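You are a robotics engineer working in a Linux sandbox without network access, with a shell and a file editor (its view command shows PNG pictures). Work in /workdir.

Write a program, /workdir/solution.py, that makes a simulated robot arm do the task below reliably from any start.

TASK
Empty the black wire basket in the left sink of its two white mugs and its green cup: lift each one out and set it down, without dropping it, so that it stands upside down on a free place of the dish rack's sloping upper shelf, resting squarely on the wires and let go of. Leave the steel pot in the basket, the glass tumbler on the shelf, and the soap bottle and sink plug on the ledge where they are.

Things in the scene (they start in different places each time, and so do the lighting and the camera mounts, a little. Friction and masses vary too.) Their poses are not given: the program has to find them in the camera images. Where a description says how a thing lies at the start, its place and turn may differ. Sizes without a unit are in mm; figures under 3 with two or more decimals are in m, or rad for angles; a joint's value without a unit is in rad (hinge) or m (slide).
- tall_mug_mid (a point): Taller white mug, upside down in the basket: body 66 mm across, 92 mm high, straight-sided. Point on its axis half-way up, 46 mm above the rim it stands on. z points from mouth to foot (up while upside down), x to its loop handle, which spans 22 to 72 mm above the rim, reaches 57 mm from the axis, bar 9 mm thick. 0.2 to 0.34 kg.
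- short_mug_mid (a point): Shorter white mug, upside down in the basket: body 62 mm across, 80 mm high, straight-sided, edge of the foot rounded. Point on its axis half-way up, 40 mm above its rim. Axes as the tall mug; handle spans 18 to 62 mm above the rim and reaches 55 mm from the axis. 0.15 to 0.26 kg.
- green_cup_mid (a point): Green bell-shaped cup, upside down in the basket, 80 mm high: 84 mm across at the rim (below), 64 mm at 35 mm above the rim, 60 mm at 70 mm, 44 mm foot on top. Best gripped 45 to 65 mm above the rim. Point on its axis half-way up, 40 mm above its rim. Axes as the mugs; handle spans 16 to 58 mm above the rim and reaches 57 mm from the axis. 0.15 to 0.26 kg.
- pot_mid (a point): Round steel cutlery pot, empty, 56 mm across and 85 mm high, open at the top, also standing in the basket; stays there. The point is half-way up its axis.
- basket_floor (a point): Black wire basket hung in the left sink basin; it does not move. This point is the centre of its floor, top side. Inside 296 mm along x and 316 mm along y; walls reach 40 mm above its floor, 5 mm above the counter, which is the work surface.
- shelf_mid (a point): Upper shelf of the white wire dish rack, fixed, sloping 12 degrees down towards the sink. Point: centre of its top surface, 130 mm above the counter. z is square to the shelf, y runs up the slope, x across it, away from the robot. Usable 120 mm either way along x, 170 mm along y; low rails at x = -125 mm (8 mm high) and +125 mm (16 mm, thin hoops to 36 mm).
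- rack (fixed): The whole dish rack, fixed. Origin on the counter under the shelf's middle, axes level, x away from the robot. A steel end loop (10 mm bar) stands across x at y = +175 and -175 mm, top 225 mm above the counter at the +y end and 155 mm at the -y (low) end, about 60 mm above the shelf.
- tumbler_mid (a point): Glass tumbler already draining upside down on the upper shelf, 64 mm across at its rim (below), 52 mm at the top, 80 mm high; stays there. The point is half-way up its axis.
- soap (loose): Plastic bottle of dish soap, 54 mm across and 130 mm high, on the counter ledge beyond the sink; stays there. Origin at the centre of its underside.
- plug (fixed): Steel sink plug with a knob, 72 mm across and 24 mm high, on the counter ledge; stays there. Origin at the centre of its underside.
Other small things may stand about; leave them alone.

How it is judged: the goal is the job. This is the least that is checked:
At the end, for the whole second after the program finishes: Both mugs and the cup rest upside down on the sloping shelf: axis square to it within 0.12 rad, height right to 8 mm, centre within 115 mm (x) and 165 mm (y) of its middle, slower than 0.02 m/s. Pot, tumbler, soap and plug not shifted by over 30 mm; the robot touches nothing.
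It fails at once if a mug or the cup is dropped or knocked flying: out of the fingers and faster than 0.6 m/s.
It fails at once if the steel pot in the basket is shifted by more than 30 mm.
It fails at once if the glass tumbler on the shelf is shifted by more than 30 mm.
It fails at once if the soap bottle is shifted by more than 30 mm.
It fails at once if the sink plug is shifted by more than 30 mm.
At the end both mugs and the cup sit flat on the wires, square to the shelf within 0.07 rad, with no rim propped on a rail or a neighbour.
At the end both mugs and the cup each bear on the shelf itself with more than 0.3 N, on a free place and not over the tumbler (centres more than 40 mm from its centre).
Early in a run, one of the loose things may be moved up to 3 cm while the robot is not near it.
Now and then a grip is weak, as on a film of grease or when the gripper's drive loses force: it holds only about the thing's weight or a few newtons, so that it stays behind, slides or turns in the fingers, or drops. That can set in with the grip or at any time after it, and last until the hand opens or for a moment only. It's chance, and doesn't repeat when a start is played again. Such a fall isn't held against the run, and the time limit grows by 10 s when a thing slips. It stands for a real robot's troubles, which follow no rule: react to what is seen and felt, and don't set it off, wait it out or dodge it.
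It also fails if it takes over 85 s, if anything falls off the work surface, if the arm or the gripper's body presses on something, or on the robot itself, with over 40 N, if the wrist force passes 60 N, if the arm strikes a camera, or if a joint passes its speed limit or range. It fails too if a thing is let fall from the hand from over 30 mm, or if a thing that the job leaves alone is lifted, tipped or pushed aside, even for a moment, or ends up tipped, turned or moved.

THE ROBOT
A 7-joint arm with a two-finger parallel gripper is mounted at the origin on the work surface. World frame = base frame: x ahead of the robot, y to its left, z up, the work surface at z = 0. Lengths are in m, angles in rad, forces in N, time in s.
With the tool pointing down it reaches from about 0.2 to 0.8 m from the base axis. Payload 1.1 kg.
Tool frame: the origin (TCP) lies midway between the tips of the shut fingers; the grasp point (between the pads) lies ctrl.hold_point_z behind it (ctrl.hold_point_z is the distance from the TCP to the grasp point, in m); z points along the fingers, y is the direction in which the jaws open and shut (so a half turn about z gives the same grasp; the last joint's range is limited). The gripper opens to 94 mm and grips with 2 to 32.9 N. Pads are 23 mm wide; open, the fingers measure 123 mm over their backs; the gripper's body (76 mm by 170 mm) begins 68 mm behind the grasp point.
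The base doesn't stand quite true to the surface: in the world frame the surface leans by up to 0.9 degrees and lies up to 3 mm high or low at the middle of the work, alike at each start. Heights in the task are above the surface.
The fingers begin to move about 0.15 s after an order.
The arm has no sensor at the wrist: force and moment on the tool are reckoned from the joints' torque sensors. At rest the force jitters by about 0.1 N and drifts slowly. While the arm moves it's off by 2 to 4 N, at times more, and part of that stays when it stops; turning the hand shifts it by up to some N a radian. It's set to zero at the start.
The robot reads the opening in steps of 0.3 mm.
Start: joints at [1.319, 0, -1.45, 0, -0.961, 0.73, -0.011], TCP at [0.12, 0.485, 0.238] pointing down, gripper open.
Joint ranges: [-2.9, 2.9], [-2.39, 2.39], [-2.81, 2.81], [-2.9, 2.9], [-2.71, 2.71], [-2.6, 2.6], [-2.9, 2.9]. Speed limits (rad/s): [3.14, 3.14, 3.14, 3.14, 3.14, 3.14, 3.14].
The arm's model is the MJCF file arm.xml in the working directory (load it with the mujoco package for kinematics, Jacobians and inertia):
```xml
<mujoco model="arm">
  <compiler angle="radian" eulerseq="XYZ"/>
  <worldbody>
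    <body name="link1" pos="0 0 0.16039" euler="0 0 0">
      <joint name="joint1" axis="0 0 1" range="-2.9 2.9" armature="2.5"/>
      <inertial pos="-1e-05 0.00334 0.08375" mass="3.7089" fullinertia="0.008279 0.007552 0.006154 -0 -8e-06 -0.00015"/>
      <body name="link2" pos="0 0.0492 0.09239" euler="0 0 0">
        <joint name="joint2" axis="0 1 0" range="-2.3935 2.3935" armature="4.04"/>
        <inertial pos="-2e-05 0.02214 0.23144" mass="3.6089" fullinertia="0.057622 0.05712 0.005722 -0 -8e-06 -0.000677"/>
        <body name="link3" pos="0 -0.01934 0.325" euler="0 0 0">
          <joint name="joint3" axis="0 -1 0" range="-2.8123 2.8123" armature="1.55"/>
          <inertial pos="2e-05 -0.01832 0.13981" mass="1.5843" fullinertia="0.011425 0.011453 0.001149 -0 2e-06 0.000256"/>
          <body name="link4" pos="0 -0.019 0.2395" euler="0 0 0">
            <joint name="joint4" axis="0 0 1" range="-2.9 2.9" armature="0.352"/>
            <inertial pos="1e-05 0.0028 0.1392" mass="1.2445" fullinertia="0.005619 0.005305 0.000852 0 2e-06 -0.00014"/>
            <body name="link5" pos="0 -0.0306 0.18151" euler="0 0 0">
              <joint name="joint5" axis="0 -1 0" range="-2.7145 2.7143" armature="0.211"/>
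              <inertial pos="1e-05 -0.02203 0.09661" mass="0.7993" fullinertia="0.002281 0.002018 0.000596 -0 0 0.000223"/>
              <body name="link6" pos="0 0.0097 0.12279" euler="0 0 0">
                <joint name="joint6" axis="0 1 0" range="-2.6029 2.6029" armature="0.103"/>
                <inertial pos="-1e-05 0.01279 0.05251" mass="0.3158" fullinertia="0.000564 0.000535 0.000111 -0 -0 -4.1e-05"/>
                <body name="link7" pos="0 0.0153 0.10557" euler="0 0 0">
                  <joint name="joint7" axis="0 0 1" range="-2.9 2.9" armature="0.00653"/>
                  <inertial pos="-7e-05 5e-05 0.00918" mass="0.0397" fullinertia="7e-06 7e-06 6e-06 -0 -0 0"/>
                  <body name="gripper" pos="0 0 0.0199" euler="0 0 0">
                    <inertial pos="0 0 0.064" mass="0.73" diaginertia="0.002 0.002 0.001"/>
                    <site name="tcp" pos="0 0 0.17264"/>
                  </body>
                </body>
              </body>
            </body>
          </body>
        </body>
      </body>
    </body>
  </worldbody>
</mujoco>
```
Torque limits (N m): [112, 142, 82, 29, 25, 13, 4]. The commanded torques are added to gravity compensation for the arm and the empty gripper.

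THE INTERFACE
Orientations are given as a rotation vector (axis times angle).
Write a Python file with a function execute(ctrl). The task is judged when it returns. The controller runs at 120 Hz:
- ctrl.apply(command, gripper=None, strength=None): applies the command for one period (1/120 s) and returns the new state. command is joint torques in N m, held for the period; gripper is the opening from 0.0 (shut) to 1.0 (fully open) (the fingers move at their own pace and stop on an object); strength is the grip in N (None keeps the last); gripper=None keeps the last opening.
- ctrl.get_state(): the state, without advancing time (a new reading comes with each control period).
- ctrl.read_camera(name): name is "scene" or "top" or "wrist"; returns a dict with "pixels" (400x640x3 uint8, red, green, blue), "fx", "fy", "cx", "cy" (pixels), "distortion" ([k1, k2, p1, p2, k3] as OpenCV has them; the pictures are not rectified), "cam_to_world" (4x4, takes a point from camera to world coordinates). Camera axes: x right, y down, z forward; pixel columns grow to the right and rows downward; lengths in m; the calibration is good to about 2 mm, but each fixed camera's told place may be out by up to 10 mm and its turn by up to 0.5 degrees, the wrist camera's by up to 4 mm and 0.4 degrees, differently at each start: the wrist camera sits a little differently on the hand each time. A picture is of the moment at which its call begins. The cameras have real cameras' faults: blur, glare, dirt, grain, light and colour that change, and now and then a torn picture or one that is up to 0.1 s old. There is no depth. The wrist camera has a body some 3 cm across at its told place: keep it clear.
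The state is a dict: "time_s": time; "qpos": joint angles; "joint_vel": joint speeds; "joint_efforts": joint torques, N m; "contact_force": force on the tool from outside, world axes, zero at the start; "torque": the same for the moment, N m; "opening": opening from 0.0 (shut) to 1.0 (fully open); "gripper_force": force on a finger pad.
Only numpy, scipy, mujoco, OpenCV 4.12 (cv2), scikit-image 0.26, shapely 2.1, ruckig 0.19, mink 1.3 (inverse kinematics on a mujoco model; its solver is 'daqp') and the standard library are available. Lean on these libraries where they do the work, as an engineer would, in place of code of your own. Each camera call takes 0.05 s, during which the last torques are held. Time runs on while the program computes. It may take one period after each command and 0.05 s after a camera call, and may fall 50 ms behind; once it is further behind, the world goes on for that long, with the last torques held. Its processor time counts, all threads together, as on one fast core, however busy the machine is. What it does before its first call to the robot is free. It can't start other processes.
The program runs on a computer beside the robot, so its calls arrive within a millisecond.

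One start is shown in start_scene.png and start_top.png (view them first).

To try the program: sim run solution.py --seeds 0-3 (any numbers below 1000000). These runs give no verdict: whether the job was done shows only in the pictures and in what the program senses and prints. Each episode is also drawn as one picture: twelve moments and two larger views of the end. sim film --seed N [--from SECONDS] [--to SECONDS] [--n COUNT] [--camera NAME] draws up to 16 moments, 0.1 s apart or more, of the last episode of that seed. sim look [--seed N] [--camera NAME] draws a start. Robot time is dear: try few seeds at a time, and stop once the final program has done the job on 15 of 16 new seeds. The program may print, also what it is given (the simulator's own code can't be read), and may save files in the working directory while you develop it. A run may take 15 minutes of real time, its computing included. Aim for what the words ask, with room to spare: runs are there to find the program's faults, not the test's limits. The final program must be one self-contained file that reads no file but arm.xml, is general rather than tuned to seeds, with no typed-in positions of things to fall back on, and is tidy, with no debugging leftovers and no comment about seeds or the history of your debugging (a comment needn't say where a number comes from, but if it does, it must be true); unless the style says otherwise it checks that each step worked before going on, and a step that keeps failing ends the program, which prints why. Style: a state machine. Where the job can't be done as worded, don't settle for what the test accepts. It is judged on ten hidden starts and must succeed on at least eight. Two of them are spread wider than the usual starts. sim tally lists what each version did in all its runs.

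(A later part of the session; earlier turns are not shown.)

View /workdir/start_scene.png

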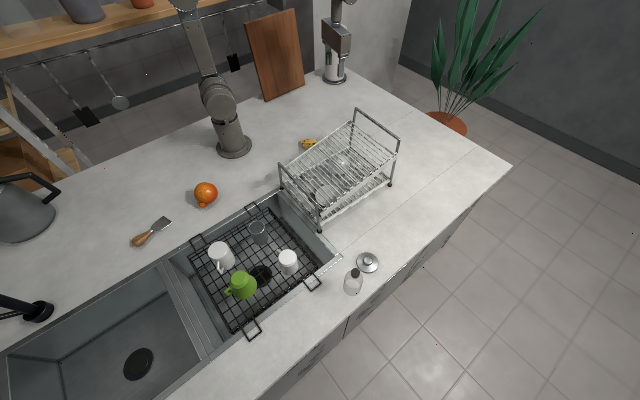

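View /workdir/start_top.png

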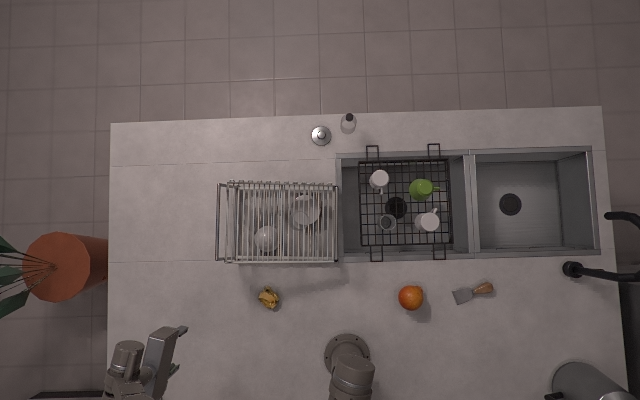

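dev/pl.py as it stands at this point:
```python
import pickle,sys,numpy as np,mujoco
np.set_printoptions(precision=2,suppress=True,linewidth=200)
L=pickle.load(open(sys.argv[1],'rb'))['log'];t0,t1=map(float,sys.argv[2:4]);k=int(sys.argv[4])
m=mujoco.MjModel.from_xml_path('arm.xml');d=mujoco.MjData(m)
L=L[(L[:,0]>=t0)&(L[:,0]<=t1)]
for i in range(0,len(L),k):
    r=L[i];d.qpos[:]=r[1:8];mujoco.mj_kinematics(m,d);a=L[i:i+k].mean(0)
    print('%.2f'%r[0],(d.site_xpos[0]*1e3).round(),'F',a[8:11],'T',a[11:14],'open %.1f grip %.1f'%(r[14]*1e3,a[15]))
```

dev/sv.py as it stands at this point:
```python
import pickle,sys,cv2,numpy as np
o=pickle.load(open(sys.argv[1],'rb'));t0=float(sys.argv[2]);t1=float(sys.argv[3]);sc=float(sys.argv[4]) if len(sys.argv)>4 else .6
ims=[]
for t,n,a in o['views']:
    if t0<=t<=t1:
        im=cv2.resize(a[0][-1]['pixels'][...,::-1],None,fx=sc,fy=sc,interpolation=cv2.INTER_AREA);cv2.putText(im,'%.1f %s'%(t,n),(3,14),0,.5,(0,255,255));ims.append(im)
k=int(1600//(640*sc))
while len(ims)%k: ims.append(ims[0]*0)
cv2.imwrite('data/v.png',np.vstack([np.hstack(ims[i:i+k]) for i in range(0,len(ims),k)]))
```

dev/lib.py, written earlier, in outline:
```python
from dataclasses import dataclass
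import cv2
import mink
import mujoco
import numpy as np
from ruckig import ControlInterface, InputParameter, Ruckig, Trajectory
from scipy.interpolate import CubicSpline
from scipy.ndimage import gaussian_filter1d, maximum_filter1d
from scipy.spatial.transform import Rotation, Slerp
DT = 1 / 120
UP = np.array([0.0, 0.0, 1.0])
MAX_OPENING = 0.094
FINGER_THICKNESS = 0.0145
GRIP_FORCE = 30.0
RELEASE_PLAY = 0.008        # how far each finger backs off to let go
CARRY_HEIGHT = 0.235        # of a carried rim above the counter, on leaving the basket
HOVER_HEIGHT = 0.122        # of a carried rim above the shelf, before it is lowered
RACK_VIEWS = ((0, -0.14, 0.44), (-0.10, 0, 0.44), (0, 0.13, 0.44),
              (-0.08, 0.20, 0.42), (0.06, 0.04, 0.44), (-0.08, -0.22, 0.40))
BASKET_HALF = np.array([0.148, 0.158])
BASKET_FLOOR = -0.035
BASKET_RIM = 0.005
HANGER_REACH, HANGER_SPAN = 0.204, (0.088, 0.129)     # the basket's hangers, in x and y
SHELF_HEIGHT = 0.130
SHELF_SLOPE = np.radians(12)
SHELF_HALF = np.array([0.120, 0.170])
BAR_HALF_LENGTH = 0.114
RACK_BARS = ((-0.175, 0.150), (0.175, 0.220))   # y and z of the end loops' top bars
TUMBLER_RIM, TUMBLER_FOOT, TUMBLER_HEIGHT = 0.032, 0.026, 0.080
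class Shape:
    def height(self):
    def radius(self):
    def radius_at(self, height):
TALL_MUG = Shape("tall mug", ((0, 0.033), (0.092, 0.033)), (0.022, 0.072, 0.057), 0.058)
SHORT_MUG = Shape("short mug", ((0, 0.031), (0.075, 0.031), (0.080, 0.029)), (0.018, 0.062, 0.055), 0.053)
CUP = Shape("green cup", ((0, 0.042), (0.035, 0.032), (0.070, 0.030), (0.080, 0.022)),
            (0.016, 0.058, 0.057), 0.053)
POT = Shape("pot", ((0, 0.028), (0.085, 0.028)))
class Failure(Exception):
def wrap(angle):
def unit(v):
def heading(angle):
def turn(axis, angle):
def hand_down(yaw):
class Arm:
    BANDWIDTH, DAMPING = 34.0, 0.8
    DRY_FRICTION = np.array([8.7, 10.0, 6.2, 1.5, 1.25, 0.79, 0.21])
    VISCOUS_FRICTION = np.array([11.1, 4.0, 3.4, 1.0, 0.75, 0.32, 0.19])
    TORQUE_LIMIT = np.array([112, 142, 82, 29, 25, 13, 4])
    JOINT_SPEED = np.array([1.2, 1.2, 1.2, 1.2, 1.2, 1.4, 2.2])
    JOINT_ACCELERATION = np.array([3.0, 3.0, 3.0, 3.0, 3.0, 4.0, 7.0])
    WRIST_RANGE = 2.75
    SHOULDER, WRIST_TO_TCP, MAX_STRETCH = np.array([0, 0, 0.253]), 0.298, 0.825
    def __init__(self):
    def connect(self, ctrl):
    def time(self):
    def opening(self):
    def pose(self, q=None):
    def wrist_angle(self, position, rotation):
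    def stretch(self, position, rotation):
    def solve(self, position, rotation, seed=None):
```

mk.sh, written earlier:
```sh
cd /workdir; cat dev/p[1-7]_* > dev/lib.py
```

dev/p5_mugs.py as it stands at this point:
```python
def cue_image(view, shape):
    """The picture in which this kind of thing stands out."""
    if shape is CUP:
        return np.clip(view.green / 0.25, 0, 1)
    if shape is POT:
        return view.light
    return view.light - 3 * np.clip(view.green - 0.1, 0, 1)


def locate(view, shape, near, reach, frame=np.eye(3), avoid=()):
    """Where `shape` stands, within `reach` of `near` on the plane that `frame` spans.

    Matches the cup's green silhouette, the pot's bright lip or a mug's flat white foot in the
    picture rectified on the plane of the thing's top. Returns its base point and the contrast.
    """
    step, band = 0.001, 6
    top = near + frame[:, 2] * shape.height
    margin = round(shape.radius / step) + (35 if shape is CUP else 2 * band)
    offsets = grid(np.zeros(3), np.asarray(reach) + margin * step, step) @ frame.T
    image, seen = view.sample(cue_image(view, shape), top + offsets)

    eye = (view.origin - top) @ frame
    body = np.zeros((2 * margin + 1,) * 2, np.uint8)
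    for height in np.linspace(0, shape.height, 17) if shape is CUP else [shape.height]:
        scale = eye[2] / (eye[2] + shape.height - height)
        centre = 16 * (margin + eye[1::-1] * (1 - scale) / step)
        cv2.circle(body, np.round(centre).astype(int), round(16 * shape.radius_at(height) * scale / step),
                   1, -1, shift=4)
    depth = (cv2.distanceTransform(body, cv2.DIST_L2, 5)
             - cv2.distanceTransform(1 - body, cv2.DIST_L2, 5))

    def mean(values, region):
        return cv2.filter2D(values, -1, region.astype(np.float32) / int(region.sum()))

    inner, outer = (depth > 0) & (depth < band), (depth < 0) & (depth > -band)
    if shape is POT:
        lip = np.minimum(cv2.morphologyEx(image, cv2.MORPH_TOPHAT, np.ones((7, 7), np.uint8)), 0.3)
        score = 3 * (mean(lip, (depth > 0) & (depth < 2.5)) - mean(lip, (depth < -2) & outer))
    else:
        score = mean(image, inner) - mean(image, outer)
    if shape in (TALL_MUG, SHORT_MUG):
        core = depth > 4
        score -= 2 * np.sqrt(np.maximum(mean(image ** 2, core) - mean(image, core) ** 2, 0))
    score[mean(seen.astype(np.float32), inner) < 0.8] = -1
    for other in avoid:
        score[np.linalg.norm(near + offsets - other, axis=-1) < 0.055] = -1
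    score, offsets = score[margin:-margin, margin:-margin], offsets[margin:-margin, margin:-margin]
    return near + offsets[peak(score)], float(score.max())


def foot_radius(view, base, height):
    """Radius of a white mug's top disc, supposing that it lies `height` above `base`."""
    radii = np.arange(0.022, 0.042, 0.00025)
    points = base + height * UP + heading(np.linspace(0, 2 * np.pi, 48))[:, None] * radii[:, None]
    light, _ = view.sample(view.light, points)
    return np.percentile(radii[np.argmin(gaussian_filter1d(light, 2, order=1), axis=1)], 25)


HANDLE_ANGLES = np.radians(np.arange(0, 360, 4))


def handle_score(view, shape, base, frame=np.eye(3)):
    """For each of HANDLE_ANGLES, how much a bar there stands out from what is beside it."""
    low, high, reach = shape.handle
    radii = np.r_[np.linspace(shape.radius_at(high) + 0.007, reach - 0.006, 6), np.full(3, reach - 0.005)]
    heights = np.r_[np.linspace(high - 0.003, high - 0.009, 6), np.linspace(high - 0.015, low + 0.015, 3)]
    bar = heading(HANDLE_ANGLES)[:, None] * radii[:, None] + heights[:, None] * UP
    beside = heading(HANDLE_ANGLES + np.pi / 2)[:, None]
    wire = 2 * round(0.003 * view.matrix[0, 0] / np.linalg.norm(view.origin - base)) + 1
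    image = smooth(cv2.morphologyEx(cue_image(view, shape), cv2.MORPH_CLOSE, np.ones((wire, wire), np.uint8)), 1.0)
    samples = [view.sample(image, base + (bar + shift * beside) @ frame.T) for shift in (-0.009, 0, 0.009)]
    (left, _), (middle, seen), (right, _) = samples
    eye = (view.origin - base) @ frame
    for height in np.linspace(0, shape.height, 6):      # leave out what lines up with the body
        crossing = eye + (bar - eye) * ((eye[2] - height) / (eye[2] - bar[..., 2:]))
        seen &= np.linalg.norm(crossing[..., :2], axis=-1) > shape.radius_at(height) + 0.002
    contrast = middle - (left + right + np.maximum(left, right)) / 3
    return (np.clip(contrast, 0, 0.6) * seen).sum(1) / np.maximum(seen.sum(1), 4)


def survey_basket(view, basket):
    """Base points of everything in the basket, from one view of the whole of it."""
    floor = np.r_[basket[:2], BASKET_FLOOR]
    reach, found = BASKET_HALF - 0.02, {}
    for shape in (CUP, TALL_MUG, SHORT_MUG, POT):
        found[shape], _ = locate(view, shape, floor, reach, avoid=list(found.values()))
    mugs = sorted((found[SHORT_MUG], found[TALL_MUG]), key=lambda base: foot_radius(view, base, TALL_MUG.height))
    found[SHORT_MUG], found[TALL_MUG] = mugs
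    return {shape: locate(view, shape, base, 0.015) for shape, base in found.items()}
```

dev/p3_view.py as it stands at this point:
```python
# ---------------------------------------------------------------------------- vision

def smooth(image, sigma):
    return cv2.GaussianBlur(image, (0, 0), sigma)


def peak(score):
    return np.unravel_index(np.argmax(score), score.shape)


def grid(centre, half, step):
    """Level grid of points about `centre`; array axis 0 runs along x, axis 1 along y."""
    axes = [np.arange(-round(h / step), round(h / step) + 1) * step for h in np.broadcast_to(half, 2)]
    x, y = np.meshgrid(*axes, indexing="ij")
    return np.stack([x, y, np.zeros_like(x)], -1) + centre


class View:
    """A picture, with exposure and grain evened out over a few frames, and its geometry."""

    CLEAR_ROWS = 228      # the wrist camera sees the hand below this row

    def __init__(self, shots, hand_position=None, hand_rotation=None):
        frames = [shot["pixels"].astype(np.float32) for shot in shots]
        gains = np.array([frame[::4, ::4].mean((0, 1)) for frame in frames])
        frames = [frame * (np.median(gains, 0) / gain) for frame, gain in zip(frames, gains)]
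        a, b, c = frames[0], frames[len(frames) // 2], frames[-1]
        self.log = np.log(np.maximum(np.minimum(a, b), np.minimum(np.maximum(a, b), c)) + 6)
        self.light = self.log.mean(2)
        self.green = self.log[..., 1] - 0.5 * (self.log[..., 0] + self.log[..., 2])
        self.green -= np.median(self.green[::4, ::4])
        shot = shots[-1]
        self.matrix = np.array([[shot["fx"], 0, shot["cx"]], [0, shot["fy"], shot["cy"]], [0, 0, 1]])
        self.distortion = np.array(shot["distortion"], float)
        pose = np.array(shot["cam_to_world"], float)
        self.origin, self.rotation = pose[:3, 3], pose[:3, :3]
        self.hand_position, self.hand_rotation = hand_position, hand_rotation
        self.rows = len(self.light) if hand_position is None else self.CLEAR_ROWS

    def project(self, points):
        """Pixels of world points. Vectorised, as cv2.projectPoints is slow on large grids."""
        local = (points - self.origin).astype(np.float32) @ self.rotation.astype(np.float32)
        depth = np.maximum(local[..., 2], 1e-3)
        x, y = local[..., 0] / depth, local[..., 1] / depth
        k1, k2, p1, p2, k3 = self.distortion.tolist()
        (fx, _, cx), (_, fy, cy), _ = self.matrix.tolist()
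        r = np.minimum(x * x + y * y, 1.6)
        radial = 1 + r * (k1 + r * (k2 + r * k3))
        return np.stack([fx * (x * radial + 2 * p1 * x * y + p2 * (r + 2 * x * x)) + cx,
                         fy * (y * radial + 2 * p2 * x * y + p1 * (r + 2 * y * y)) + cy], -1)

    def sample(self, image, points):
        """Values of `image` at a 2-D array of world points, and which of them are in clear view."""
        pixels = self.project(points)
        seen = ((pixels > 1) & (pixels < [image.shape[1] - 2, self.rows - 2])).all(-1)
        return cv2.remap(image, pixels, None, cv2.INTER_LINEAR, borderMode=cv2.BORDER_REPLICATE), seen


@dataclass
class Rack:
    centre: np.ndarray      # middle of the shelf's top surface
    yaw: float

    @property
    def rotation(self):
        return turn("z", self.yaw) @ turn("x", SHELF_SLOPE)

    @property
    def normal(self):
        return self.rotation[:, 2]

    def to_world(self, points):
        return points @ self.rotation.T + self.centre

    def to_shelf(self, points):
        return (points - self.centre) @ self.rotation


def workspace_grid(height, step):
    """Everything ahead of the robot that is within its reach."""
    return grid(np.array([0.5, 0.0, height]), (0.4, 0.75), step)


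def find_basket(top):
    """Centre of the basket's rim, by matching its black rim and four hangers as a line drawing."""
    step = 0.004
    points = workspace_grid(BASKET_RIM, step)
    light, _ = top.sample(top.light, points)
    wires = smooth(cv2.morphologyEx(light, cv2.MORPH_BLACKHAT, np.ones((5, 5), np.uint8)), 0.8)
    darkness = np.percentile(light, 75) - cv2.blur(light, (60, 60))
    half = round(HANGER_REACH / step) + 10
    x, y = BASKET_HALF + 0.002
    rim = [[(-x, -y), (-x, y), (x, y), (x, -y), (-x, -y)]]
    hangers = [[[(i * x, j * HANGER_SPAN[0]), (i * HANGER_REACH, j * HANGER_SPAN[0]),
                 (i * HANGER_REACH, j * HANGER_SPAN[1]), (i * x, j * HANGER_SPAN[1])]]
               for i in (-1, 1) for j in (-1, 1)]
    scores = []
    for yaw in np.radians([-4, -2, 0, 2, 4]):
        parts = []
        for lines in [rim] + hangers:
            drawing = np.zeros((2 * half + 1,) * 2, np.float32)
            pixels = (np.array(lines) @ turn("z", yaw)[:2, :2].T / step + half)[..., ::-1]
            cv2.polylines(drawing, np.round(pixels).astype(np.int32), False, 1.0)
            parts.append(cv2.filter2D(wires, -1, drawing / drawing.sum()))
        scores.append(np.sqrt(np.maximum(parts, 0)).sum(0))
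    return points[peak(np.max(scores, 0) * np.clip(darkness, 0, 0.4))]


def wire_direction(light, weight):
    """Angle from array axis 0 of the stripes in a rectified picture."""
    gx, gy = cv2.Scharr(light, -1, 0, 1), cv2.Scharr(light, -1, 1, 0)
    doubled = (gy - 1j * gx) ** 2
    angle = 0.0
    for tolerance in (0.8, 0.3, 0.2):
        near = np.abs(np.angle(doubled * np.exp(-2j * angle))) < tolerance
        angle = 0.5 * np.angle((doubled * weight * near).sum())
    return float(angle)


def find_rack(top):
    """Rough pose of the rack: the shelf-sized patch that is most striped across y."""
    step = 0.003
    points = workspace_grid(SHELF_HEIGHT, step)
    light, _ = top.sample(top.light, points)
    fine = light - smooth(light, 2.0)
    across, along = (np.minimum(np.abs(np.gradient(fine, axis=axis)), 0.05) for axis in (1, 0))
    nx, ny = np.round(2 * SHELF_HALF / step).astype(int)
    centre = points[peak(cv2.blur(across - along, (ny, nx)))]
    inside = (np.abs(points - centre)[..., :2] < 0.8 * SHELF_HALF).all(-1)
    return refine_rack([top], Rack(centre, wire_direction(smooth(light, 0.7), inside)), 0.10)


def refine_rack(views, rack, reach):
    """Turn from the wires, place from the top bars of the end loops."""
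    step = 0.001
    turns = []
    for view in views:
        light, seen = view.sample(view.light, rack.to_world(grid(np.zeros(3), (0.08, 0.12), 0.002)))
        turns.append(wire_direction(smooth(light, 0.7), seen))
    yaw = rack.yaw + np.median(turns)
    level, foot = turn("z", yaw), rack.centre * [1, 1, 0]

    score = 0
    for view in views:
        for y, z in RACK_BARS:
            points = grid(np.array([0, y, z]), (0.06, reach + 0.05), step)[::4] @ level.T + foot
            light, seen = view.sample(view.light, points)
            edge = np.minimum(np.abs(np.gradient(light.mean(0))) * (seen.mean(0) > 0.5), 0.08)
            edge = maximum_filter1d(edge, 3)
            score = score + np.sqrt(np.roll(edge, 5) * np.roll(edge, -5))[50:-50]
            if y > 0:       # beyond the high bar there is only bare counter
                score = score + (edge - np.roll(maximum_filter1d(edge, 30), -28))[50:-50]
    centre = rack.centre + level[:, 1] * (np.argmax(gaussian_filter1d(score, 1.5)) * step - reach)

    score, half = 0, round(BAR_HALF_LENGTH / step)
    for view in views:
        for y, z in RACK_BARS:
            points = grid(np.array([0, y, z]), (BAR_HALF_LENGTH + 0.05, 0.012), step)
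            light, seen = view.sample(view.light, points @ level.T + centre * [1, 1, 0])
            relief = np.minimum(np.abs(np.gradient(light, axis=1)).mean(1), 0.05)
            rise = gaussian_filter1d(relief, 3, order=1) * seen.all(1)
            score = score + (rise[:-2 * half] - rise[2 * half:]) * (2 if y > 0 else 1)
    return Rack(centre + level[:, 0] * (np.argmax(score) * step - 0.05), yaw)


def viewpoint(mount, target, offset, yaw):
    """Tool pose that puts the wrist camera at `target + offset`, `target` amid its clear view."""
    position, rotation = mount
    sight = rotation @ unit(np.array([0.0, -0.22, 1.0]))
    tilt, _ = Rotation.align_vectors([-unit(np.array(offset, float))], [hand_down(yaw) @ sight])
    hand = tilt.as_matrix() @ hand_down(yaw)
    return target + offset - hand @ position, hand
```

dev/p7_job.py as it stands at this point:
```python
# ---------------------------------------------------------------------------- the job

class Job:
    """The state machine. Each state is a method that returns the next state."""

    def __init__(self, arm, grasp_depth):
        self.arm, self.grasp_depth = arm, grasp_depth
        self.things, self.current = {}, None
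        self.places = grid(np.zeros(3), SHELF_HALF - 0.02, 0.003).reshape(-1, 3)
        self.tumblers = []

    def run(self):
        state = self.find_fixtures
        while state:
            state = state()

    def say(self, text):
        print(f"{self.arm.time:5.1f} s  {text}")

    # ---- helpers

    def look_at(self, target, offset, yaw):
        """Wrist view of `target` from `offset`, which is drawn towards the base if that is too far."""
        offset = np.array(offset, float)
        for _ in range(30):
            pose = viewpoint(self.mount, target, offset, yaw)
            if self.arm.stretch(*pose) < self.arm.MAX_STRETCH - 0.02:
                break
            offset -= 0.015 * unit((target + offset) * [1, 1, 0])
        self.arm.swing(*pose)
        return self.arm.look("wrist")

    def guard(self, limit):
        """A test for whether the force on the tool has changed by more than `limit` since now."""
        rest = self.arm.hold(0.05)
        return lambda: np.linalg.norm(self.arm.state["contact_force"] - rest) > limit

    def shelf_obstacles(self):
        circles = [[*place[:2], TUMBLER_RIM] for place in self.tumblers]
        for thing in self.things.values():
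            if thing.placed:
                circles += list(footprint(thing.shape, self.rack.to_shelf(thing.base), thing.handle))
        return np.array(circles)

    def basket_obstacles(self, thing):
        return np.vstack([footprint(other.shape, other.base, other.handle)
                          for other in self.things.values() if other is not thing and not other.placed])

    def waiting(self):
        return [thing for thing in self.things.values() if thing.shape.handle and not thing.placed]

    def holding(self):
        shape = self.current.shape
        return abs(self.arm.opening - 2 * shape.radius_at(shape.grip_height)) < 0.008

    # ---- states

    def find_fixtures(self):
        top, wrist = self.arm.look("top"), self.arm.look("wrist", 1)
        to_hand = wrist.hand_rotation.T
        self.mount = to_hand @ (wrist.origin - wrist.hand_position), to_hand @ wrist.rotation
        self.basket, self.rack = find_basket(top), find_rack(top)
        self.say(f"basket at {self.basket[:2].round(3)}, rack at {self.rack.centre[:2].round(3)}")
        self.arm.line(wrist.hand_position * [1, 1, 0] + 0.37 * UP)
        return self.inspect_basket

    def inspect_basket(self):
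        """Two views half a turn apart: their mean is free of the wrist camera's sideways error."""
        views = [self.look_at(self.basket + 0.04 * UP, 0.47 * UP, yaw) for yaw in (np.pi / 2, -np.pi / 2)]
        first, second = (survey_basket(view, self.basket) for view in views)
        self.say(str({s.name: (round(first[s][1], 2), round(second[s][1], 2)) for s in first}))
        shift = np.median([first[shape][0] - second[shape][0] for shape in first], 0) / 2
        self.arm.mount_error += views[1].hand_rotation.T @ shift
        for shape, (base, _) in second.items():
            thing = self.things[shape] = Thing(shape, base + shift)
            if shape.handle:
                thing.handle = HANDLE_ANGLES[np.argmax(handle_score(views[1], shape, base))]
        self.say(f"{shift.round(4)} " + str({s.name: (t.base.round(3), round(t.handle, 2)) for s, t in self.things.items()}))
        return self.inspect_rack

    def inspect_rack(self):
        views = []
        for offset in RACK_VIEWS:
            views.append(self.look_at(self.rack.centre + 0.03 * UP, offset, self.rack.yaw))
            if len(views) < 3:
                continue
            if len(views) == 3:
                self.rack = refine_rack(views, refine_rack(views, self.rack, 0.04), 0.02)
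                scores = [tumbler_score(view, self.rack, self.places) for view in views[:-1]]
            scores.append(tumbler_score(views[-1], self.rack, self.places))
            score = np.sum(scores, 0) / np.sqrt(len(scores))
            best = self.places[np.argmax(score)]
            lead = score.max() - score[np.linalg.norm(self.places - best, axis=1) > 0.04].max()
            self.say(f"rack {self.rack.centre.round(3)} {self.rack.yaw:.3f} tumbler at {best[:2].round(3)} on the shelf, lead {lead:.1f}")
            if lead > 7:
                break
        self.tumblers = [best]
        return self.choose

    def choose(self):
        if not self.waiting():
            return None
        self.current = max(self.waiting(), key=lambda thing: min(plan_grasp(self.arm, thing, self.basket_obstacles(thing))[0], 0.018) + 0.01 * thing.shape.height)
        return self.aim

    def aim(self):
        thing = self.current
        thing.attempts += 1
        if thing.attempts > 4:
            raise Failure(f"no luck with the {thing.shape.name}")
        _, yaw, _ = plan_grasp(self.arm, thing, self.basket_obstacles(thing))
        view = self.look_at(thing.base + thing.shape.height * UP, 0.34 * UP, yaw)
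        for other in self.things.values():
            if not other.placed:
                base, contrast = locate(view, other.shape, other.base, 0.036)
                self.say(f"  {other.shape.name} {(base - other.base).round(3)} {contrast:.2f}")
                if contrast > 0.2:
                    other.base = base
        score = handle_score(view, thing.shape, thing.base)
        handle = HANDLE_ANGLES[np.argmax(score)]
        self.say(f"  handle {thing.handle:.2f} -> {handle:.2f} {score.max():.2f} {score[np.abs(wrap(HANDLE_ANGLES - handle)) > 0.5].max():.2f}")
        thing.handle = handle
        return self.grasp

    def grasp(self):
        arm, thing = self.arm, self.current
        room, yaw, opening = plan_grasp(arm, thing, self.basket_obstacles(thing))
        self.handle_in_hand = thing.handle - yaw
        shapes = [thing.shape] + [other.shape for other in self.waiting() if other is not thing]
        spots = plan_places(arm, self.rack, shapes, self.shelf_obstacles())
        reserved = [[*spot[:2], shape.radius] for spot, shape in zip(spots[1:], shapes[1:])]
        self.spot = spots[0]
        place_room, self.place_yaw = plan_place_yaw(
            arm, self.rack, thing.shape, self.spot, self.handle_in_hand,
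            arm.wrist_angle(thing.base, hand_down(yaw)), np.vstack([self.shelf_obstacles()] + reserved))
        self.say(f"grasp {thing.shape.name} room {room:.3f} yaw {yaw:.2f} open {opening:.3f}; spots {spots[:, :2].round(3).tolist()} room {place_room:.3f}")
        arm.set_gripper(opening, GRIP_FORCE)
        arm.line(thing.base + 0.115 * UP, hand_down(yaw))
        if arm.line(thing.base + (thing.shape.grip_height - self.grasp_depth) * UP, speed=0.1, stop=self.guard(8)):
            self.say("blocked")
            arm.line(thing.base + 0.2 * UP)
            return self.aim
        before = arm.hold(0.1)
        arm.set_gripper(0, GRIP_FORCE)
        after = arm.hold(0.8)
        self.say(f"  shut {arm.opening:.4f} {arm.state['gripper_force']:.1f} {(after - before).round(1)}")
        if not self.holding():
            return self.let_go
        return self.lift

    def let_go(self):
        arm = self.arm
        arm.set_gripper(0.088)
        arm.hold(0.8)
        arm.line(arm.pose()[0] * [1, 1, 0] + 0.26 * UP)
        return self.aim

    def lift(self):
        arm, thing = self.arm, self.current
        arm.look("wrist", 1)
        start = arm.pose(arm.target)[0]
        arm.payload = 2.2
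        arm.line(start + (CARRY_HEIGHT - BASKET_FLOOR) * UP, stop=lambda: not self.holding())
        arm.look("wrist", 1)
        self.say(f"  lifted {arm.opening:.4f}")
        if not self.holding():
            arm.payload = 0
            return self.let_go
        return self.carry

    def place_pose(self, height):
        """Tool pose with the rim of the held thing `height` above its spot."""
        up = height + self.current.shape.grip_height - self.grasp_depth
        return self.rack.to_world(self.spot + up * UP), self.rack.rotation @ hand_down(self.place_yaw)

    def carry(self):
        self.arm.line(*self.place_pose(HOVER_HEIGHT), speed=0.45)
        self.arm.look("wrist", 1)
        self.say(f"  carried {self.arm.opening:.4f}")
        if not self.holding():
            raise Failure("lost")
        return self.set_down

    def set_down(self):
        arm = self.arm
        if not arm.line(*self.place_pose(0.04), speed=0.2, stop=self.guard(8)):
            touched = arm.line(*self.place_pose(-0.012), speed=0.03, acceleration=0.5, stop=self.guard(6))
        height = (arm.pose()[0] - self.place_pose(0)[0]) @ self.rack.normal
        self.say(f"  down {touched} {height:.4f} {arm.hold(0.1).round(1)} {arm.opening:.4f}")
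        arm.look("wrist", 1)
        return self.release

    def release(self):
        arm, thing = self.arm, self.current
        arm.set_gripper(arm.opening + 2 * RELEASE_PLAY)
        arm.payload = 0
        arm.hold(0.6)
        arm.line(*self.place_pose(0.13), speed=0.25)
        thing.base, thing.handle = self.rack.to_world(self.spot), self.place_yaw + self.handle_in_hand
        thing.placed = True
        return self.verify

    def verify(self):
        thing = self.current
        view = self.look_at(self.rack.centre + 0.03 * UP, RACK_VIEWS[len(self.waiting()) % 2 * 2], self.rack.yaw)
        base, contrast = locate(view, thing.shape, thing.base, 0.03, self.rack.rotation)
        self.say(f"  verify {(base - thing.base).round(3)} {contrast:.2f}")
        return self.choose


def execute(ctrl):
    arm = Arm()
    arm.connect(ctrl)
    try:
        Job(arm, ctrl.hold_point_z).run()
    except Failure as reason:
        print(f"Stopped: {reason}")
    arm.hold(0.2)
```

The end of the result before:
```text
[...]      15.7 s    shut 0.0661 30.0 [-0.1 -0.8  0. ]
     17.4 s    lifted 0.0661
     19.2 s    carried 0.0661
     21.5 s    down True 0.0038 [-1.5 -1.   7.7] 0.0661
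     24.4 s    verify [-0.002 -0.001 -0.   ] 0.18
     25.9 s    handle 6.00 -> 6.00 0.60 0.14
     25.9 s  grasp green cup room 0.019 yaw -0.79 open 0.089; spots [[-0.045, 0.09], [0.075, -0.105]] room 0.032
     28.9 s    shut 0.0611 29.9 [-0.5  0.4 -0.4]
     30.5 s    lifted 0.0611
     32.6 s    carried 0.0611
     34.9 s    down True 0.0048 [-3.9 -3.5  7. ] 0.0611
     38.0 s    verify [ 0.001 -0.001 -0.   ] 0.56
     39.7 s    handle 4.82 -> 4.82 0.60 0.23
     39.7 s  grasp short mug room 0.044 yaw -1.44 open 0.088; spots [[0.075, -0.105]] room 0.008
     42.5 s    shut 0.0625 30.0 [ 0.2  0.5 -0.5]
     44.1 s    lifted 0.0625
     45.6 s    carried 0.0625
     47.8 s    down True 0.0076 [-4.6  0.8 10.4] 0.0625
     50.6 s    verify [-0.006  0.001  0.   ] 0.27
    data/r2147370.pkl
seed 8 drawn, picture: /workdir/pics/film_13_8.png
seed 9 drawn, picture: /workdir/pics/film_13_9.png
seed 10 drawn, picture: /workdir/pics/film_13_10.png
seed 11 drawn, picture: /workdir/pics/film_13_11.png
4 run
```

```bash
cd /workdir; cat > dev/gr.py <<'E'
import pickle,sys,numpy as np
for f in sys.argv[1:]:
    L=pickle.load(open(f,'rb'))['log'];c=np.r_[0,(L[:,16]==0).astype(int),0];e=np.flatnonzero(np.diff(c)).reshape(-1,2)
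    for a,b in e:
        S=L[a+50:b]
        if not len(S): continue
        w=S[S[:,15]<25];print(f,'%.1f-%.1f'%(L[a,0],L[b-1,0]),'grip min %.1f'%S[:,15].min(),'open %.1f..%.1f'%(S[:,14].min()*1e3,S[:,14].max()*1e3),'weak %.2f-%.2f'%(w[0,0],w[-1,0]) if len(w) else '')
E
python3 dev/gr.py data/r*.pkl; python3 dev/pl.py data/r2146228.pkl 41.1 41.5 1;  python3 dev/sv.py data/r2147370.pkl 3 99
```

View /workdir/data/v.png

```text
data/r2146228.pkl 14.3-20.8 grip min 30.0 open 65.8..65.8 
data/r2146228.pkl 26.8-33.3 grip min 29.8 open 61.1..61.1 
data/r2146228.pkl 40.3-47.2 grip min 16.8 open 61.9..62.7 weak 41.20-41.40
data/r2147370.pkl 14.9-21.6 grip min 30.0 open 66.1..66.1 
data/r2147370.pkl 28.1-35.1 grip min 29.9 open 61.1..61.1 
data/r2147370.pkl 41.7-47.9 grip min 13.5 open 62.5..62.7 weak 44.62-44.68
data/r2147413.pkl 16.1-23.2 grip min 30.0 open 65.8..65.8 
data/r2147413.pkl 30.1-37.1 grip min 29.9 open 61.1..61.1 
data/r2147413.pkl 44.9-51.7 grip min 30.0 open 62.5..62.5 
data/r2147415.pkl 14.9-21.5 grip min 30.0 open 66.1..66.1 
data/r2147415.pkl 27.7-34.3 grip min 30.0 open 62.5..62.5 
data/r2147415.pkl 41.9-48.6 grip min 29.9 open 61.1..61.1 
data/r2147416.pkl 15.2-22.2 grip min 30.0 open 66.1..66.1 
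data/r2147416.pkl 28.8-35.4 grip min 29.9 open 61.1..61.1 
data/r2147416.pkl 43.1-49.8 grip min 30.0 open 62.5..62.5 
41.10 [ 514. -259.    7.] F [0.75 3.88 1.59] T [ 0.74 -0.15  0.08] open 62.5 grip 30.0
41.11 [ 514. -259.    7.] F [0.74 4.12 1.7 ] T [ 0.73 -0.15  0.07] open 62.5 grip 30.0
41.12 [ 514. -259.    7.] F [0.69 3.97 1.4 ] T [ 0.74 -0.15  0.08] open 62.5 grip 30.0
41.12 [ 514. -259.    7.] F [0.8  4.26 1.48] T [ 0.73 -0.15  0.08] open 62.5 grip 30.0
41.13 [ 514. -259.    7.] F [0.88 4.   1.48] T [ 0.74 -0.14  0.07] open 62.5 grip 30.0
41.14 [ 514. -259.    7.] F [0.68 4.23 1.4 ] T [ 0.74 -0.14  0.08] open 62.5 grip 30.0
41.15 [ 514. -259.    7.] F [0.73 4.21 1.5 ] T [ 0.74 -0.15  0.08] open 62.5 grip 30.0
41.16 [ 514. -259.    7.] F [0.79 4.15 1.55] T [ 0.73 -0.15  0.07] open 62.5 grip 30.0
41.17 [ 514. -259.    7.] F [0.71 4.16 1.35] T [ 0.74 -0.15  0.07] open 62.5 grip 30.0
41.17 [ 514. -259.    7.] F [0.76 4.14 1.3 ] T [ 0.73 -0.15  0.08] open 62.5 grip 30.0
41.18 [ 514. -259.    7.] F [0.85 4.01 1.58] T [ 0.74 -0.15  0.08] open 62.5 grip 30.0
41.19 [ 514. -259.    7.] F [0.75 4.   1.43] T [ 0.72 -0.15  0.07] open 62.5 grip 25.2
41.20 [ 514. -259.    7.] F [0.73 4.08 1.54] T [ 0.72 -0.16  0.08] open 62.5 grip 22.4
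41.21 [ 514. -259.    7.] F [0.82 3.98 1.55] T [ 0.72 -0.16  0.08] open 62.5 grip 20.6
41.27 [ 514. -259.    7.] F [0.75 3.78 1.43] T [ 0.71 -0.16  0.08] open 62.7 grip 17.2
41.27 [ 514. -259.    7.] F [0.84 3.74 1.46] T [ 0.7  -0.16  0.09] open 62.7 grip 17.1
41.28 [ 514. -259.    7.] F [0.78 3.97 1.4 ] T [ 0.71 -0.16  0.08] open 62.7 grip 17.1
41.29 [ 514. -259.    7.] F [0.71 3.84 1.55] T [ 0.7  -0.16  0.08] open 62.7 grip 17.0
41.30 [ 514. -259.    7.] F [0.65 4.13 1.39] T [ 0.7  -0.16  0.08] open 62.7 grip 17.0
41.31 [ 514. -259.    7.] F [0.75 3.91 1.38] T [ 0.7  -0.17  0.08] open 62.7 grip 17.0
41.32 [ 514. -259.    7.] F [ 1.34  3.7  -0.06] T [ 0.68 -0.2   0.08] open 62.7 grip 17.0
41.33 [ 514. -259.    7.] F [ 1.29  3.82 -0.75] T [ 0.71 -0.21  0.09] open 62.7 grip 16.9
41.33 [ 514. -259.    7.] F [ 1.09  4.   -0.78] T [ 0.7  -0.17  0.08] open 62.7 grip 16.9
41.34 [ 514. -259.    7.] F [ 0.8   4.07 -0.8 ] T [ 0.69 -0.17  0.08] open 62.7 grip 16.9
41.35 [ 513. -258.    7.] F [ 1.02  3.4  -0.63] T [ 0.64 -0.2   0.06] open 62.7 grip 16.9
41.36 [ 513. -258.    7.] F [ 1.01  3.54 -0.9 ] T [ 0.62 -0.21  0.06] open 62.7 grip 16.9
41.37 [ 513. -258.    8.] F [ 0.99  3.56 -1.14] T [ 0.65 -0.2   0.06] open 62.7 grip 16.9
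41.38 [ 513. -258.    8.] F [ 0.8   3.58 -1.4 ] T [ 0.63 -0.17  0.04] open 62.7 grip 16.9
41.38 [ 513. -258.    9.] F [ 1.06  3.4  -1.54] T [ 0.58 -0.18  0.03] open 62.7 grip 16.9
41.39 [ 513. -258.    9.] F [ 1.15  3.07 -1.97] T [ 0.53 -0.18  0.01] open 62.5 grip 16.9
41.40 [ 513. -258.   10.] F [ 0.93  3.48 -1.87] T [ 0.59 -0.12  0.01] open 62.5 grip 16.8
41.41 [ 513. -259.   11.] F [ 1.26  2.21 -4.06] T [ 0.36 -0.19  0.17] open 61.9 grip 30.2
41.42 [ 514. -258.   12.] F [ 1.1   2.53 -3.98] T [ 0.38 -0.17  0.12] open 61.9 grip 30.0
41.42 [ 514. -259.   13.] F [ 0.88  2.57 -4.31] T [ 0.38 -0.09  0.05] open 61.9 grip 30.0
41.43 [ 513. -259.   14.] F [ 0.43  2.6  -4.3 ] T [ 0.35 -0.04  0.05] open 61.9 grip 30.0
41.44 [ 514. -259.   15.] F [ 0.76  2.35 -4.82] T [ 0.29 -0.06  0.04] open 61.9 grip 30.0
41.45 [ 513. -258.   16.] F [ 1.2   2.89 -4.29] T [ 0.39 -0.13  0.05] open 61.9 grip 30.0
41.46 [ 513. -258.   17.] F [ 1.02  2.95 -4.5 ] T [ 0.43 -0.1   0.07] open 61.9 grip 30.0
41.47 [ 513. -258.   18.] F [ 1.02  3.18 -3.86] T [ 0.47 -0.12  0.07] open 61.9 grip 30.0
41.48 [ 513. -258.   20.] F [ 1.63  2.48 -4.21] T [ 0.35 -0.21  0.02] open 61.9 grip 30.0
41.48 [ 513. -258.   21.] F [ 1.64  1.76 -4.4 ] T [ 0.22 -0.22 -0.02] open 61.9 grip 30.0
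41.49 [ 513. -258.   23.] F [ 2.67  2.92 -4.57] T [ 0.39 -0.34 -0.01] open 61.9 grip 30.0
41.50 [ 513. -258.   25.] F [ 2.89  3.3  -4.15] T [ 0.48 -0.41 -0.02] open 61.9 grip 30.0
```

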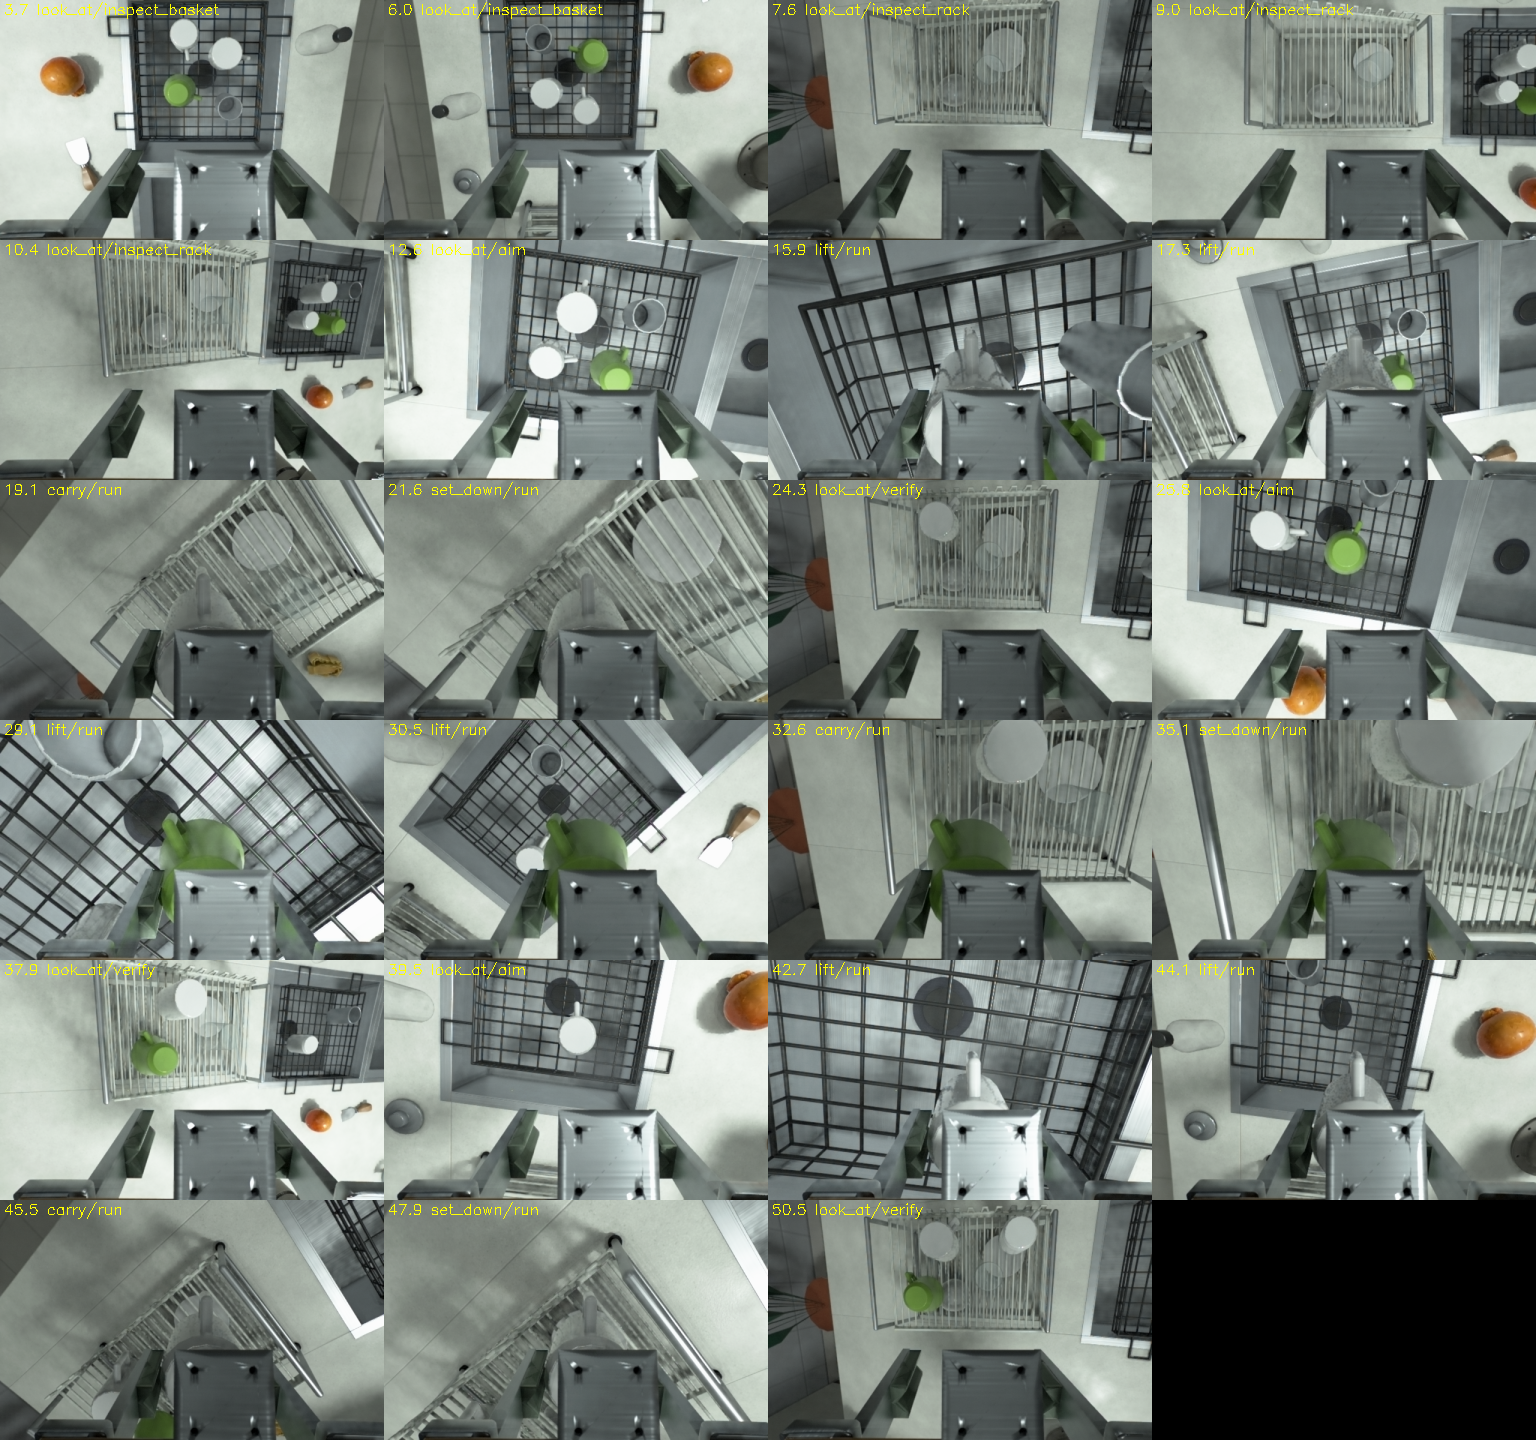

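```bash
cd /workdir; python3 - <<'E'
s=open('dev/p5_mugs.py').read()
s=s.replace('''    else:
        score = mean(image, inner) - mean(image, outer)
    if shape in (TALL_MUG, SHORT_MUG):
        core = depth > 4
        score -= 2 * np.sqrt(np.maximum(mean(image ** 2, core) - mean(image, core) ** 2, 0))
''','''    elif shape is CUP:
        score = mean(image, inner) - mean(image, outer)
    else:
        edges = np.minimum(np.hypot(*np.gradient(smooth(image, 0.8))), 0.025) / 0.025
        score = (0.6 * mean(edges, np.abs(depth) < 1.5) - mean(edges, depth > 5)
                 + 0.4 * np.minimum(mean(image, inner) - mean(image, outer), 0.5))
''')
open('dev/p5_mugs.py','w').write(s)
s=open('dev/p3_view.py').read()
s=s.replace('def find_basket(top):','def find_basket(view, near=None):').replace('''    points = workspace_grid(BASKET_RIM, step)
    light, _ = top.sample(top.light, points)
    wires = smooth(cv2.morphologyEx(light, cv2.MORPH_BLACKHAT, np.ones((5, 5), np.uint8)), 0.8)
''','''    points = workspace_grid(BASKET_RIM, step) if near is None else grid(near, 0.26, step)
    light, seen = view.sample(smooth(view.light, 0.7), points)
    wires = smooth(cv2.morphologyEx(light, cv2.MORPH_BLACKHAT, np.ones((5, 5), np.uint8)) * seen, 0.8)
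''').replace('''    return points[peak(np.max(scores, 0) * np.clip(darkness, 0, 0.4))]''','''    likely = np.clip(darkness, 0, 0.4) if near is None else np.linalg.norm(points - near, axis=-1) < 0.03
    return points[peak(np.max(scores, 0) * likely)]''')
open('dev/p3_view.py','w').write(s)
E
sh dev/mk.sh; cat > dev/t7.py <<'E'
from lib import *
import pickle,glob,sys
np.set_printoptions(precision=3,suppress=True)
for f in sorted(glob.glob('data/r*.pkl')):
    o=pickle.load(open(f,'rb'));V=lambda n:[View(*a) for t,m,a in o['views'] if n in m]
    top=View(*o['views'][0][2]);b=find_basket(top);print(f,b,[find_basket(v,b)[:2] for v in V('inspect_basket')])
    print('  ',[[round(c,2) for _,c in survey_basket(v,b).values()] for v in V('inspect_basket')])
    R=V('inspect_rack');r=refine_rack(R,refine_rack(R,find_rack(top),.04),.02)
    pl=grid(np.zeros(3), SHELF_HALF - 0.02, 0.003).reshape(-1,3);t=pl[np.argmax(sum(tumbler_score(v,r,pl) for v in R))]
    near=pl[np.linalg.norm(pl-t,axis=1)<.036];k=np.linalg.norm(pl-t,axis=1)<.036;k0=np.linalg.norm(pl-t,axis=1)<.007
    for v in R[:1]+V('verify'):
        out=[];av=[]
        for sh in (TALL_MUG,SHORT_MUG,TALL_MUG):
            p,c=locate(v,sh,r.centre,(.1,.15),r.rotation,av);av.append(p);out.append((r.to_shelf(p)[:2],round(c,2)))
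        s=tumbler_score(v,r,pl)
        print('   ',out,'tumbler',(pl[k][s[k].argmax()]-t)[:2],s[k].max().round(1),s[k0].max().round(1),s[k&(np.linalg.norm(pl-t,axis=1)>.018)].max().round(1))
E
python3 dev/t7.py | sed 's/np.float..//g;s/array//g'; python3 dev/t5.py 1 2 3 4 5| sed 's/np.float..//g;s/array//g' | grep mug
```

```text
data/r2146228.pkl [ 0.528 -0.212  0.005] [([ 0.54, -0.22]), ([ 0.54, -0.22])]
   [[0.6, 0.67, 0.68, 0.41], [0.6, 0.65, 0.69, 0.42]]
    [(([-0.061,  0.144]), 0.13), (([0.065, 0.146]), 0.16), (([0.009, 0.145]), 0.08)] tumbler [0.    0.003] 14.3 14.3 7.2
    [(([-0.059, -0.091]), 0.53), (([-0.066,  0.145]), 0.18), (([0.01 , 0.145]), 0.09)] tumbler [0. 0.] 15.2 15.2 6.8
    [(([-0.06 , -0.089]), 0.35), (([ 0.004, -0.118]), 0.09), (([-0.095, -0.143]), -0.03)] tumbler [0. 0.] 13.5 13.5 8.3
    [(([-0.059, -0.09 ]), 0.53), (([-0.061,  0.103]), 0.46), (([-0.011,  0.136]), 0.1)] tumbler [0. 0.] 12.9 12.9 5.8
data/r2147370.pkl [ 0.492 -0.216  0.005] [([ 0.508, -0.224]), ([ 0.504, -0.216])]
   [[0.53, 0.7, 0.7, 0.28], [0.54, 0.68, 0.7, 0.33]]
    [(([-0.059,  0.135]), 0.14), (([0.061, 0.145]), 0.13), (([-0.005,  0.146]), -0.03)] tumbler [-0.003  0.003] 12.9 12.9 4.7
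    [(([0.06 , 0.044]), 0.45), (([-0.065,  0.147]), 0.16), (([0.055, 0.135]), 0.08)] tumbler [-0.003  0.   ] 10.9 10.9 4.8
    [(([0.061, 0.044]), 0.53), (([ 0.067, -0.121]), 0.24), (([-0.059, -0.115]), 0.14)] tumbler [ 0.    -0.003] 13.6 13.6 10.5
    [(([0.06 , 0.045]), 0.48), (([ 0.07 , -0.104]), 0.57), (([-0.057,  0.138]), 0.18)] tumbler [-0.003  0.   ] 7.0 7.0 4.1
data/r2147413.pkl [ 0.532 -0.244  0.005] [([ 0.536, -0.256]), ([ 0.544, -0.252])]
   [[0.59, 0.63, 0.63, 0.48], [0.61, 0.65, 0.67, 0.53]]
    [(([0.061, 0.146]), 0.11), (([-0.048,  0.148]), 0.09), (([0.006, 0.137]), -0.07)] tumbler [0. 0.] 11.3 11.3 4.2
    [(([-0.063,  0.104]), 0.45), (([0.068, 0.15 ]), 0.16), (([-0.011,  0.146]), 0.05)] tumbler [0. 0.] 10.7 10.7 5.8
    [(([-0.061,  0.103]), 0.55), (([ 0.063, -0.11 ]), 0.18), (([-0.059, -0.103]), 0.09)] tumbler [0. 0.] 11.6 11.6 9.7
    [(([-0.062,  0.105]), 0.47), (([ 0.059, -0.089]), 0.59), (([0.061, 0.146]), 0.1)] tumbler [0. 0.] 7.9 7.9 5.0
data/r2147415.pkl [ 0.512 -0.172  0.005] [([ 0.512, -0.168]), ([ 0.512, -0.164])]
   [[0.59, 0.68, 0.69, 0.41], [0.6, 0.68, 0.68, 0.39]]
    [(([0.064, 0.142]), 0.11), (([-0.063,  0.15 ]), 0.11), (([-0.002,  0.143]), -0.0)] tumbler [ 0.003 -0.003] 12.7 12.7 6.3
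    [(([-0.061,  0.107]), 0.46), (([0.068, 0.144]), 0.09), (([0.013, 0.143]), -0.01)] tumbler [0.003 0.   ] 12.2 12.2 5.9
    [(([-0.061,  0.104]), 0.52), (([-0.06 , -0.003]), 0.46), (([-0.062, -0.119]), -0.13)] tumbler [0. 0.] 15.5 15.5 13.4
    [(([-0.061,  0.107]), 0.46), (([-0.061, -0.002]), 0.59), (([0.063, 0.143]), 0.06)] tumbler [0.003 0.   ] 10.8 10.8 5.3
data/r2147416.pkl [ 0.54  -0.236  0.005] [([ 0.536, -0.244]), ([ 0.532, -0.244])]
   [[0.57, 0.6, 0.69, 0.43], [0.56, 0.62, 0.66, 0.46]]
    [(([0.059, 0.145]), 0.1), (([-0.021,  0.146]), 0.11), (([-0.075,  0.135]), -0.09)] tumbler [0.    0.003] 12.3 12.3 5.0
    [(([0.063, 0.108]), 0.43), (([-0.024,  0.146]), 0.12), (([-0.079,  0.144]), -0.11)] tumbler [0. 0.] 12.8 12.8 5.8
    [(([0.06 , 0.105]), 0.56), (([ 0.072, -0.126]), 0.1), (([ 0.001, -0.11 ]), 0.04)] tumbler [0. 0.] 12.0 12.0 8.7
    [(([0.063, 0.108]), 0.44), (([-0.06 ,  0.109]), 0.51), (([-0.015,  0.144]), 0.07)] tumbler [0. 0.] 11.0 11.0 4.3
   tall mug [ 0.47  -0.192] [-0.004  0.006] [0.64, 0.67] [(0.031), (0.0307)] 0.56 0.37
   short mug [ 0.591 -0.194] [-0.004  0.005] [0.68, 0.69] [(0.0252), (0.025)] 0.92 0.13
   tall mug [ 0.578 -0.169] [0.002 0.001] [0.65, 0.66] [(0.031), (0.0305)] 0.79 0.3
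   short mug [ 0.462 -0.29 ] [0.001 0.001] [0.69, 0.68] [(0.0262), (0.0274)] 1.2 0.11
   tall mug [ 0.56  -0.227] [-0.003 -0.006] [0.67, 0.67] [(0.0318), (0.032)] 0.62 0.42
   short mug [ 0.444 -0.123] [-0.003 -0.006] [0.68, 0.68] [(0.0259), (0.0264)] 1.11 0.19
   tall mug [ 0.435 -0.175] [-0.001  0.002] [0.6, 0.61] [(0.031), (0.0314)] 0.33 0.28
   short mug [ 0.606 -0.296] [-0.001  0.002] [0.62, 0.59] [(0.0279), (0.0284)] 0.89 0.14
   tall mug [ 0.473 -0.265] [0.002 0.003] [0.67, 0.68] [(0.0317), (0.0315)] 0.77 0.36
   short mug [ 0.584 -0.122] [0.001 0.003] [0.69, 0.69] [(0.0265), (0.0264)] 1.2 0.15
```

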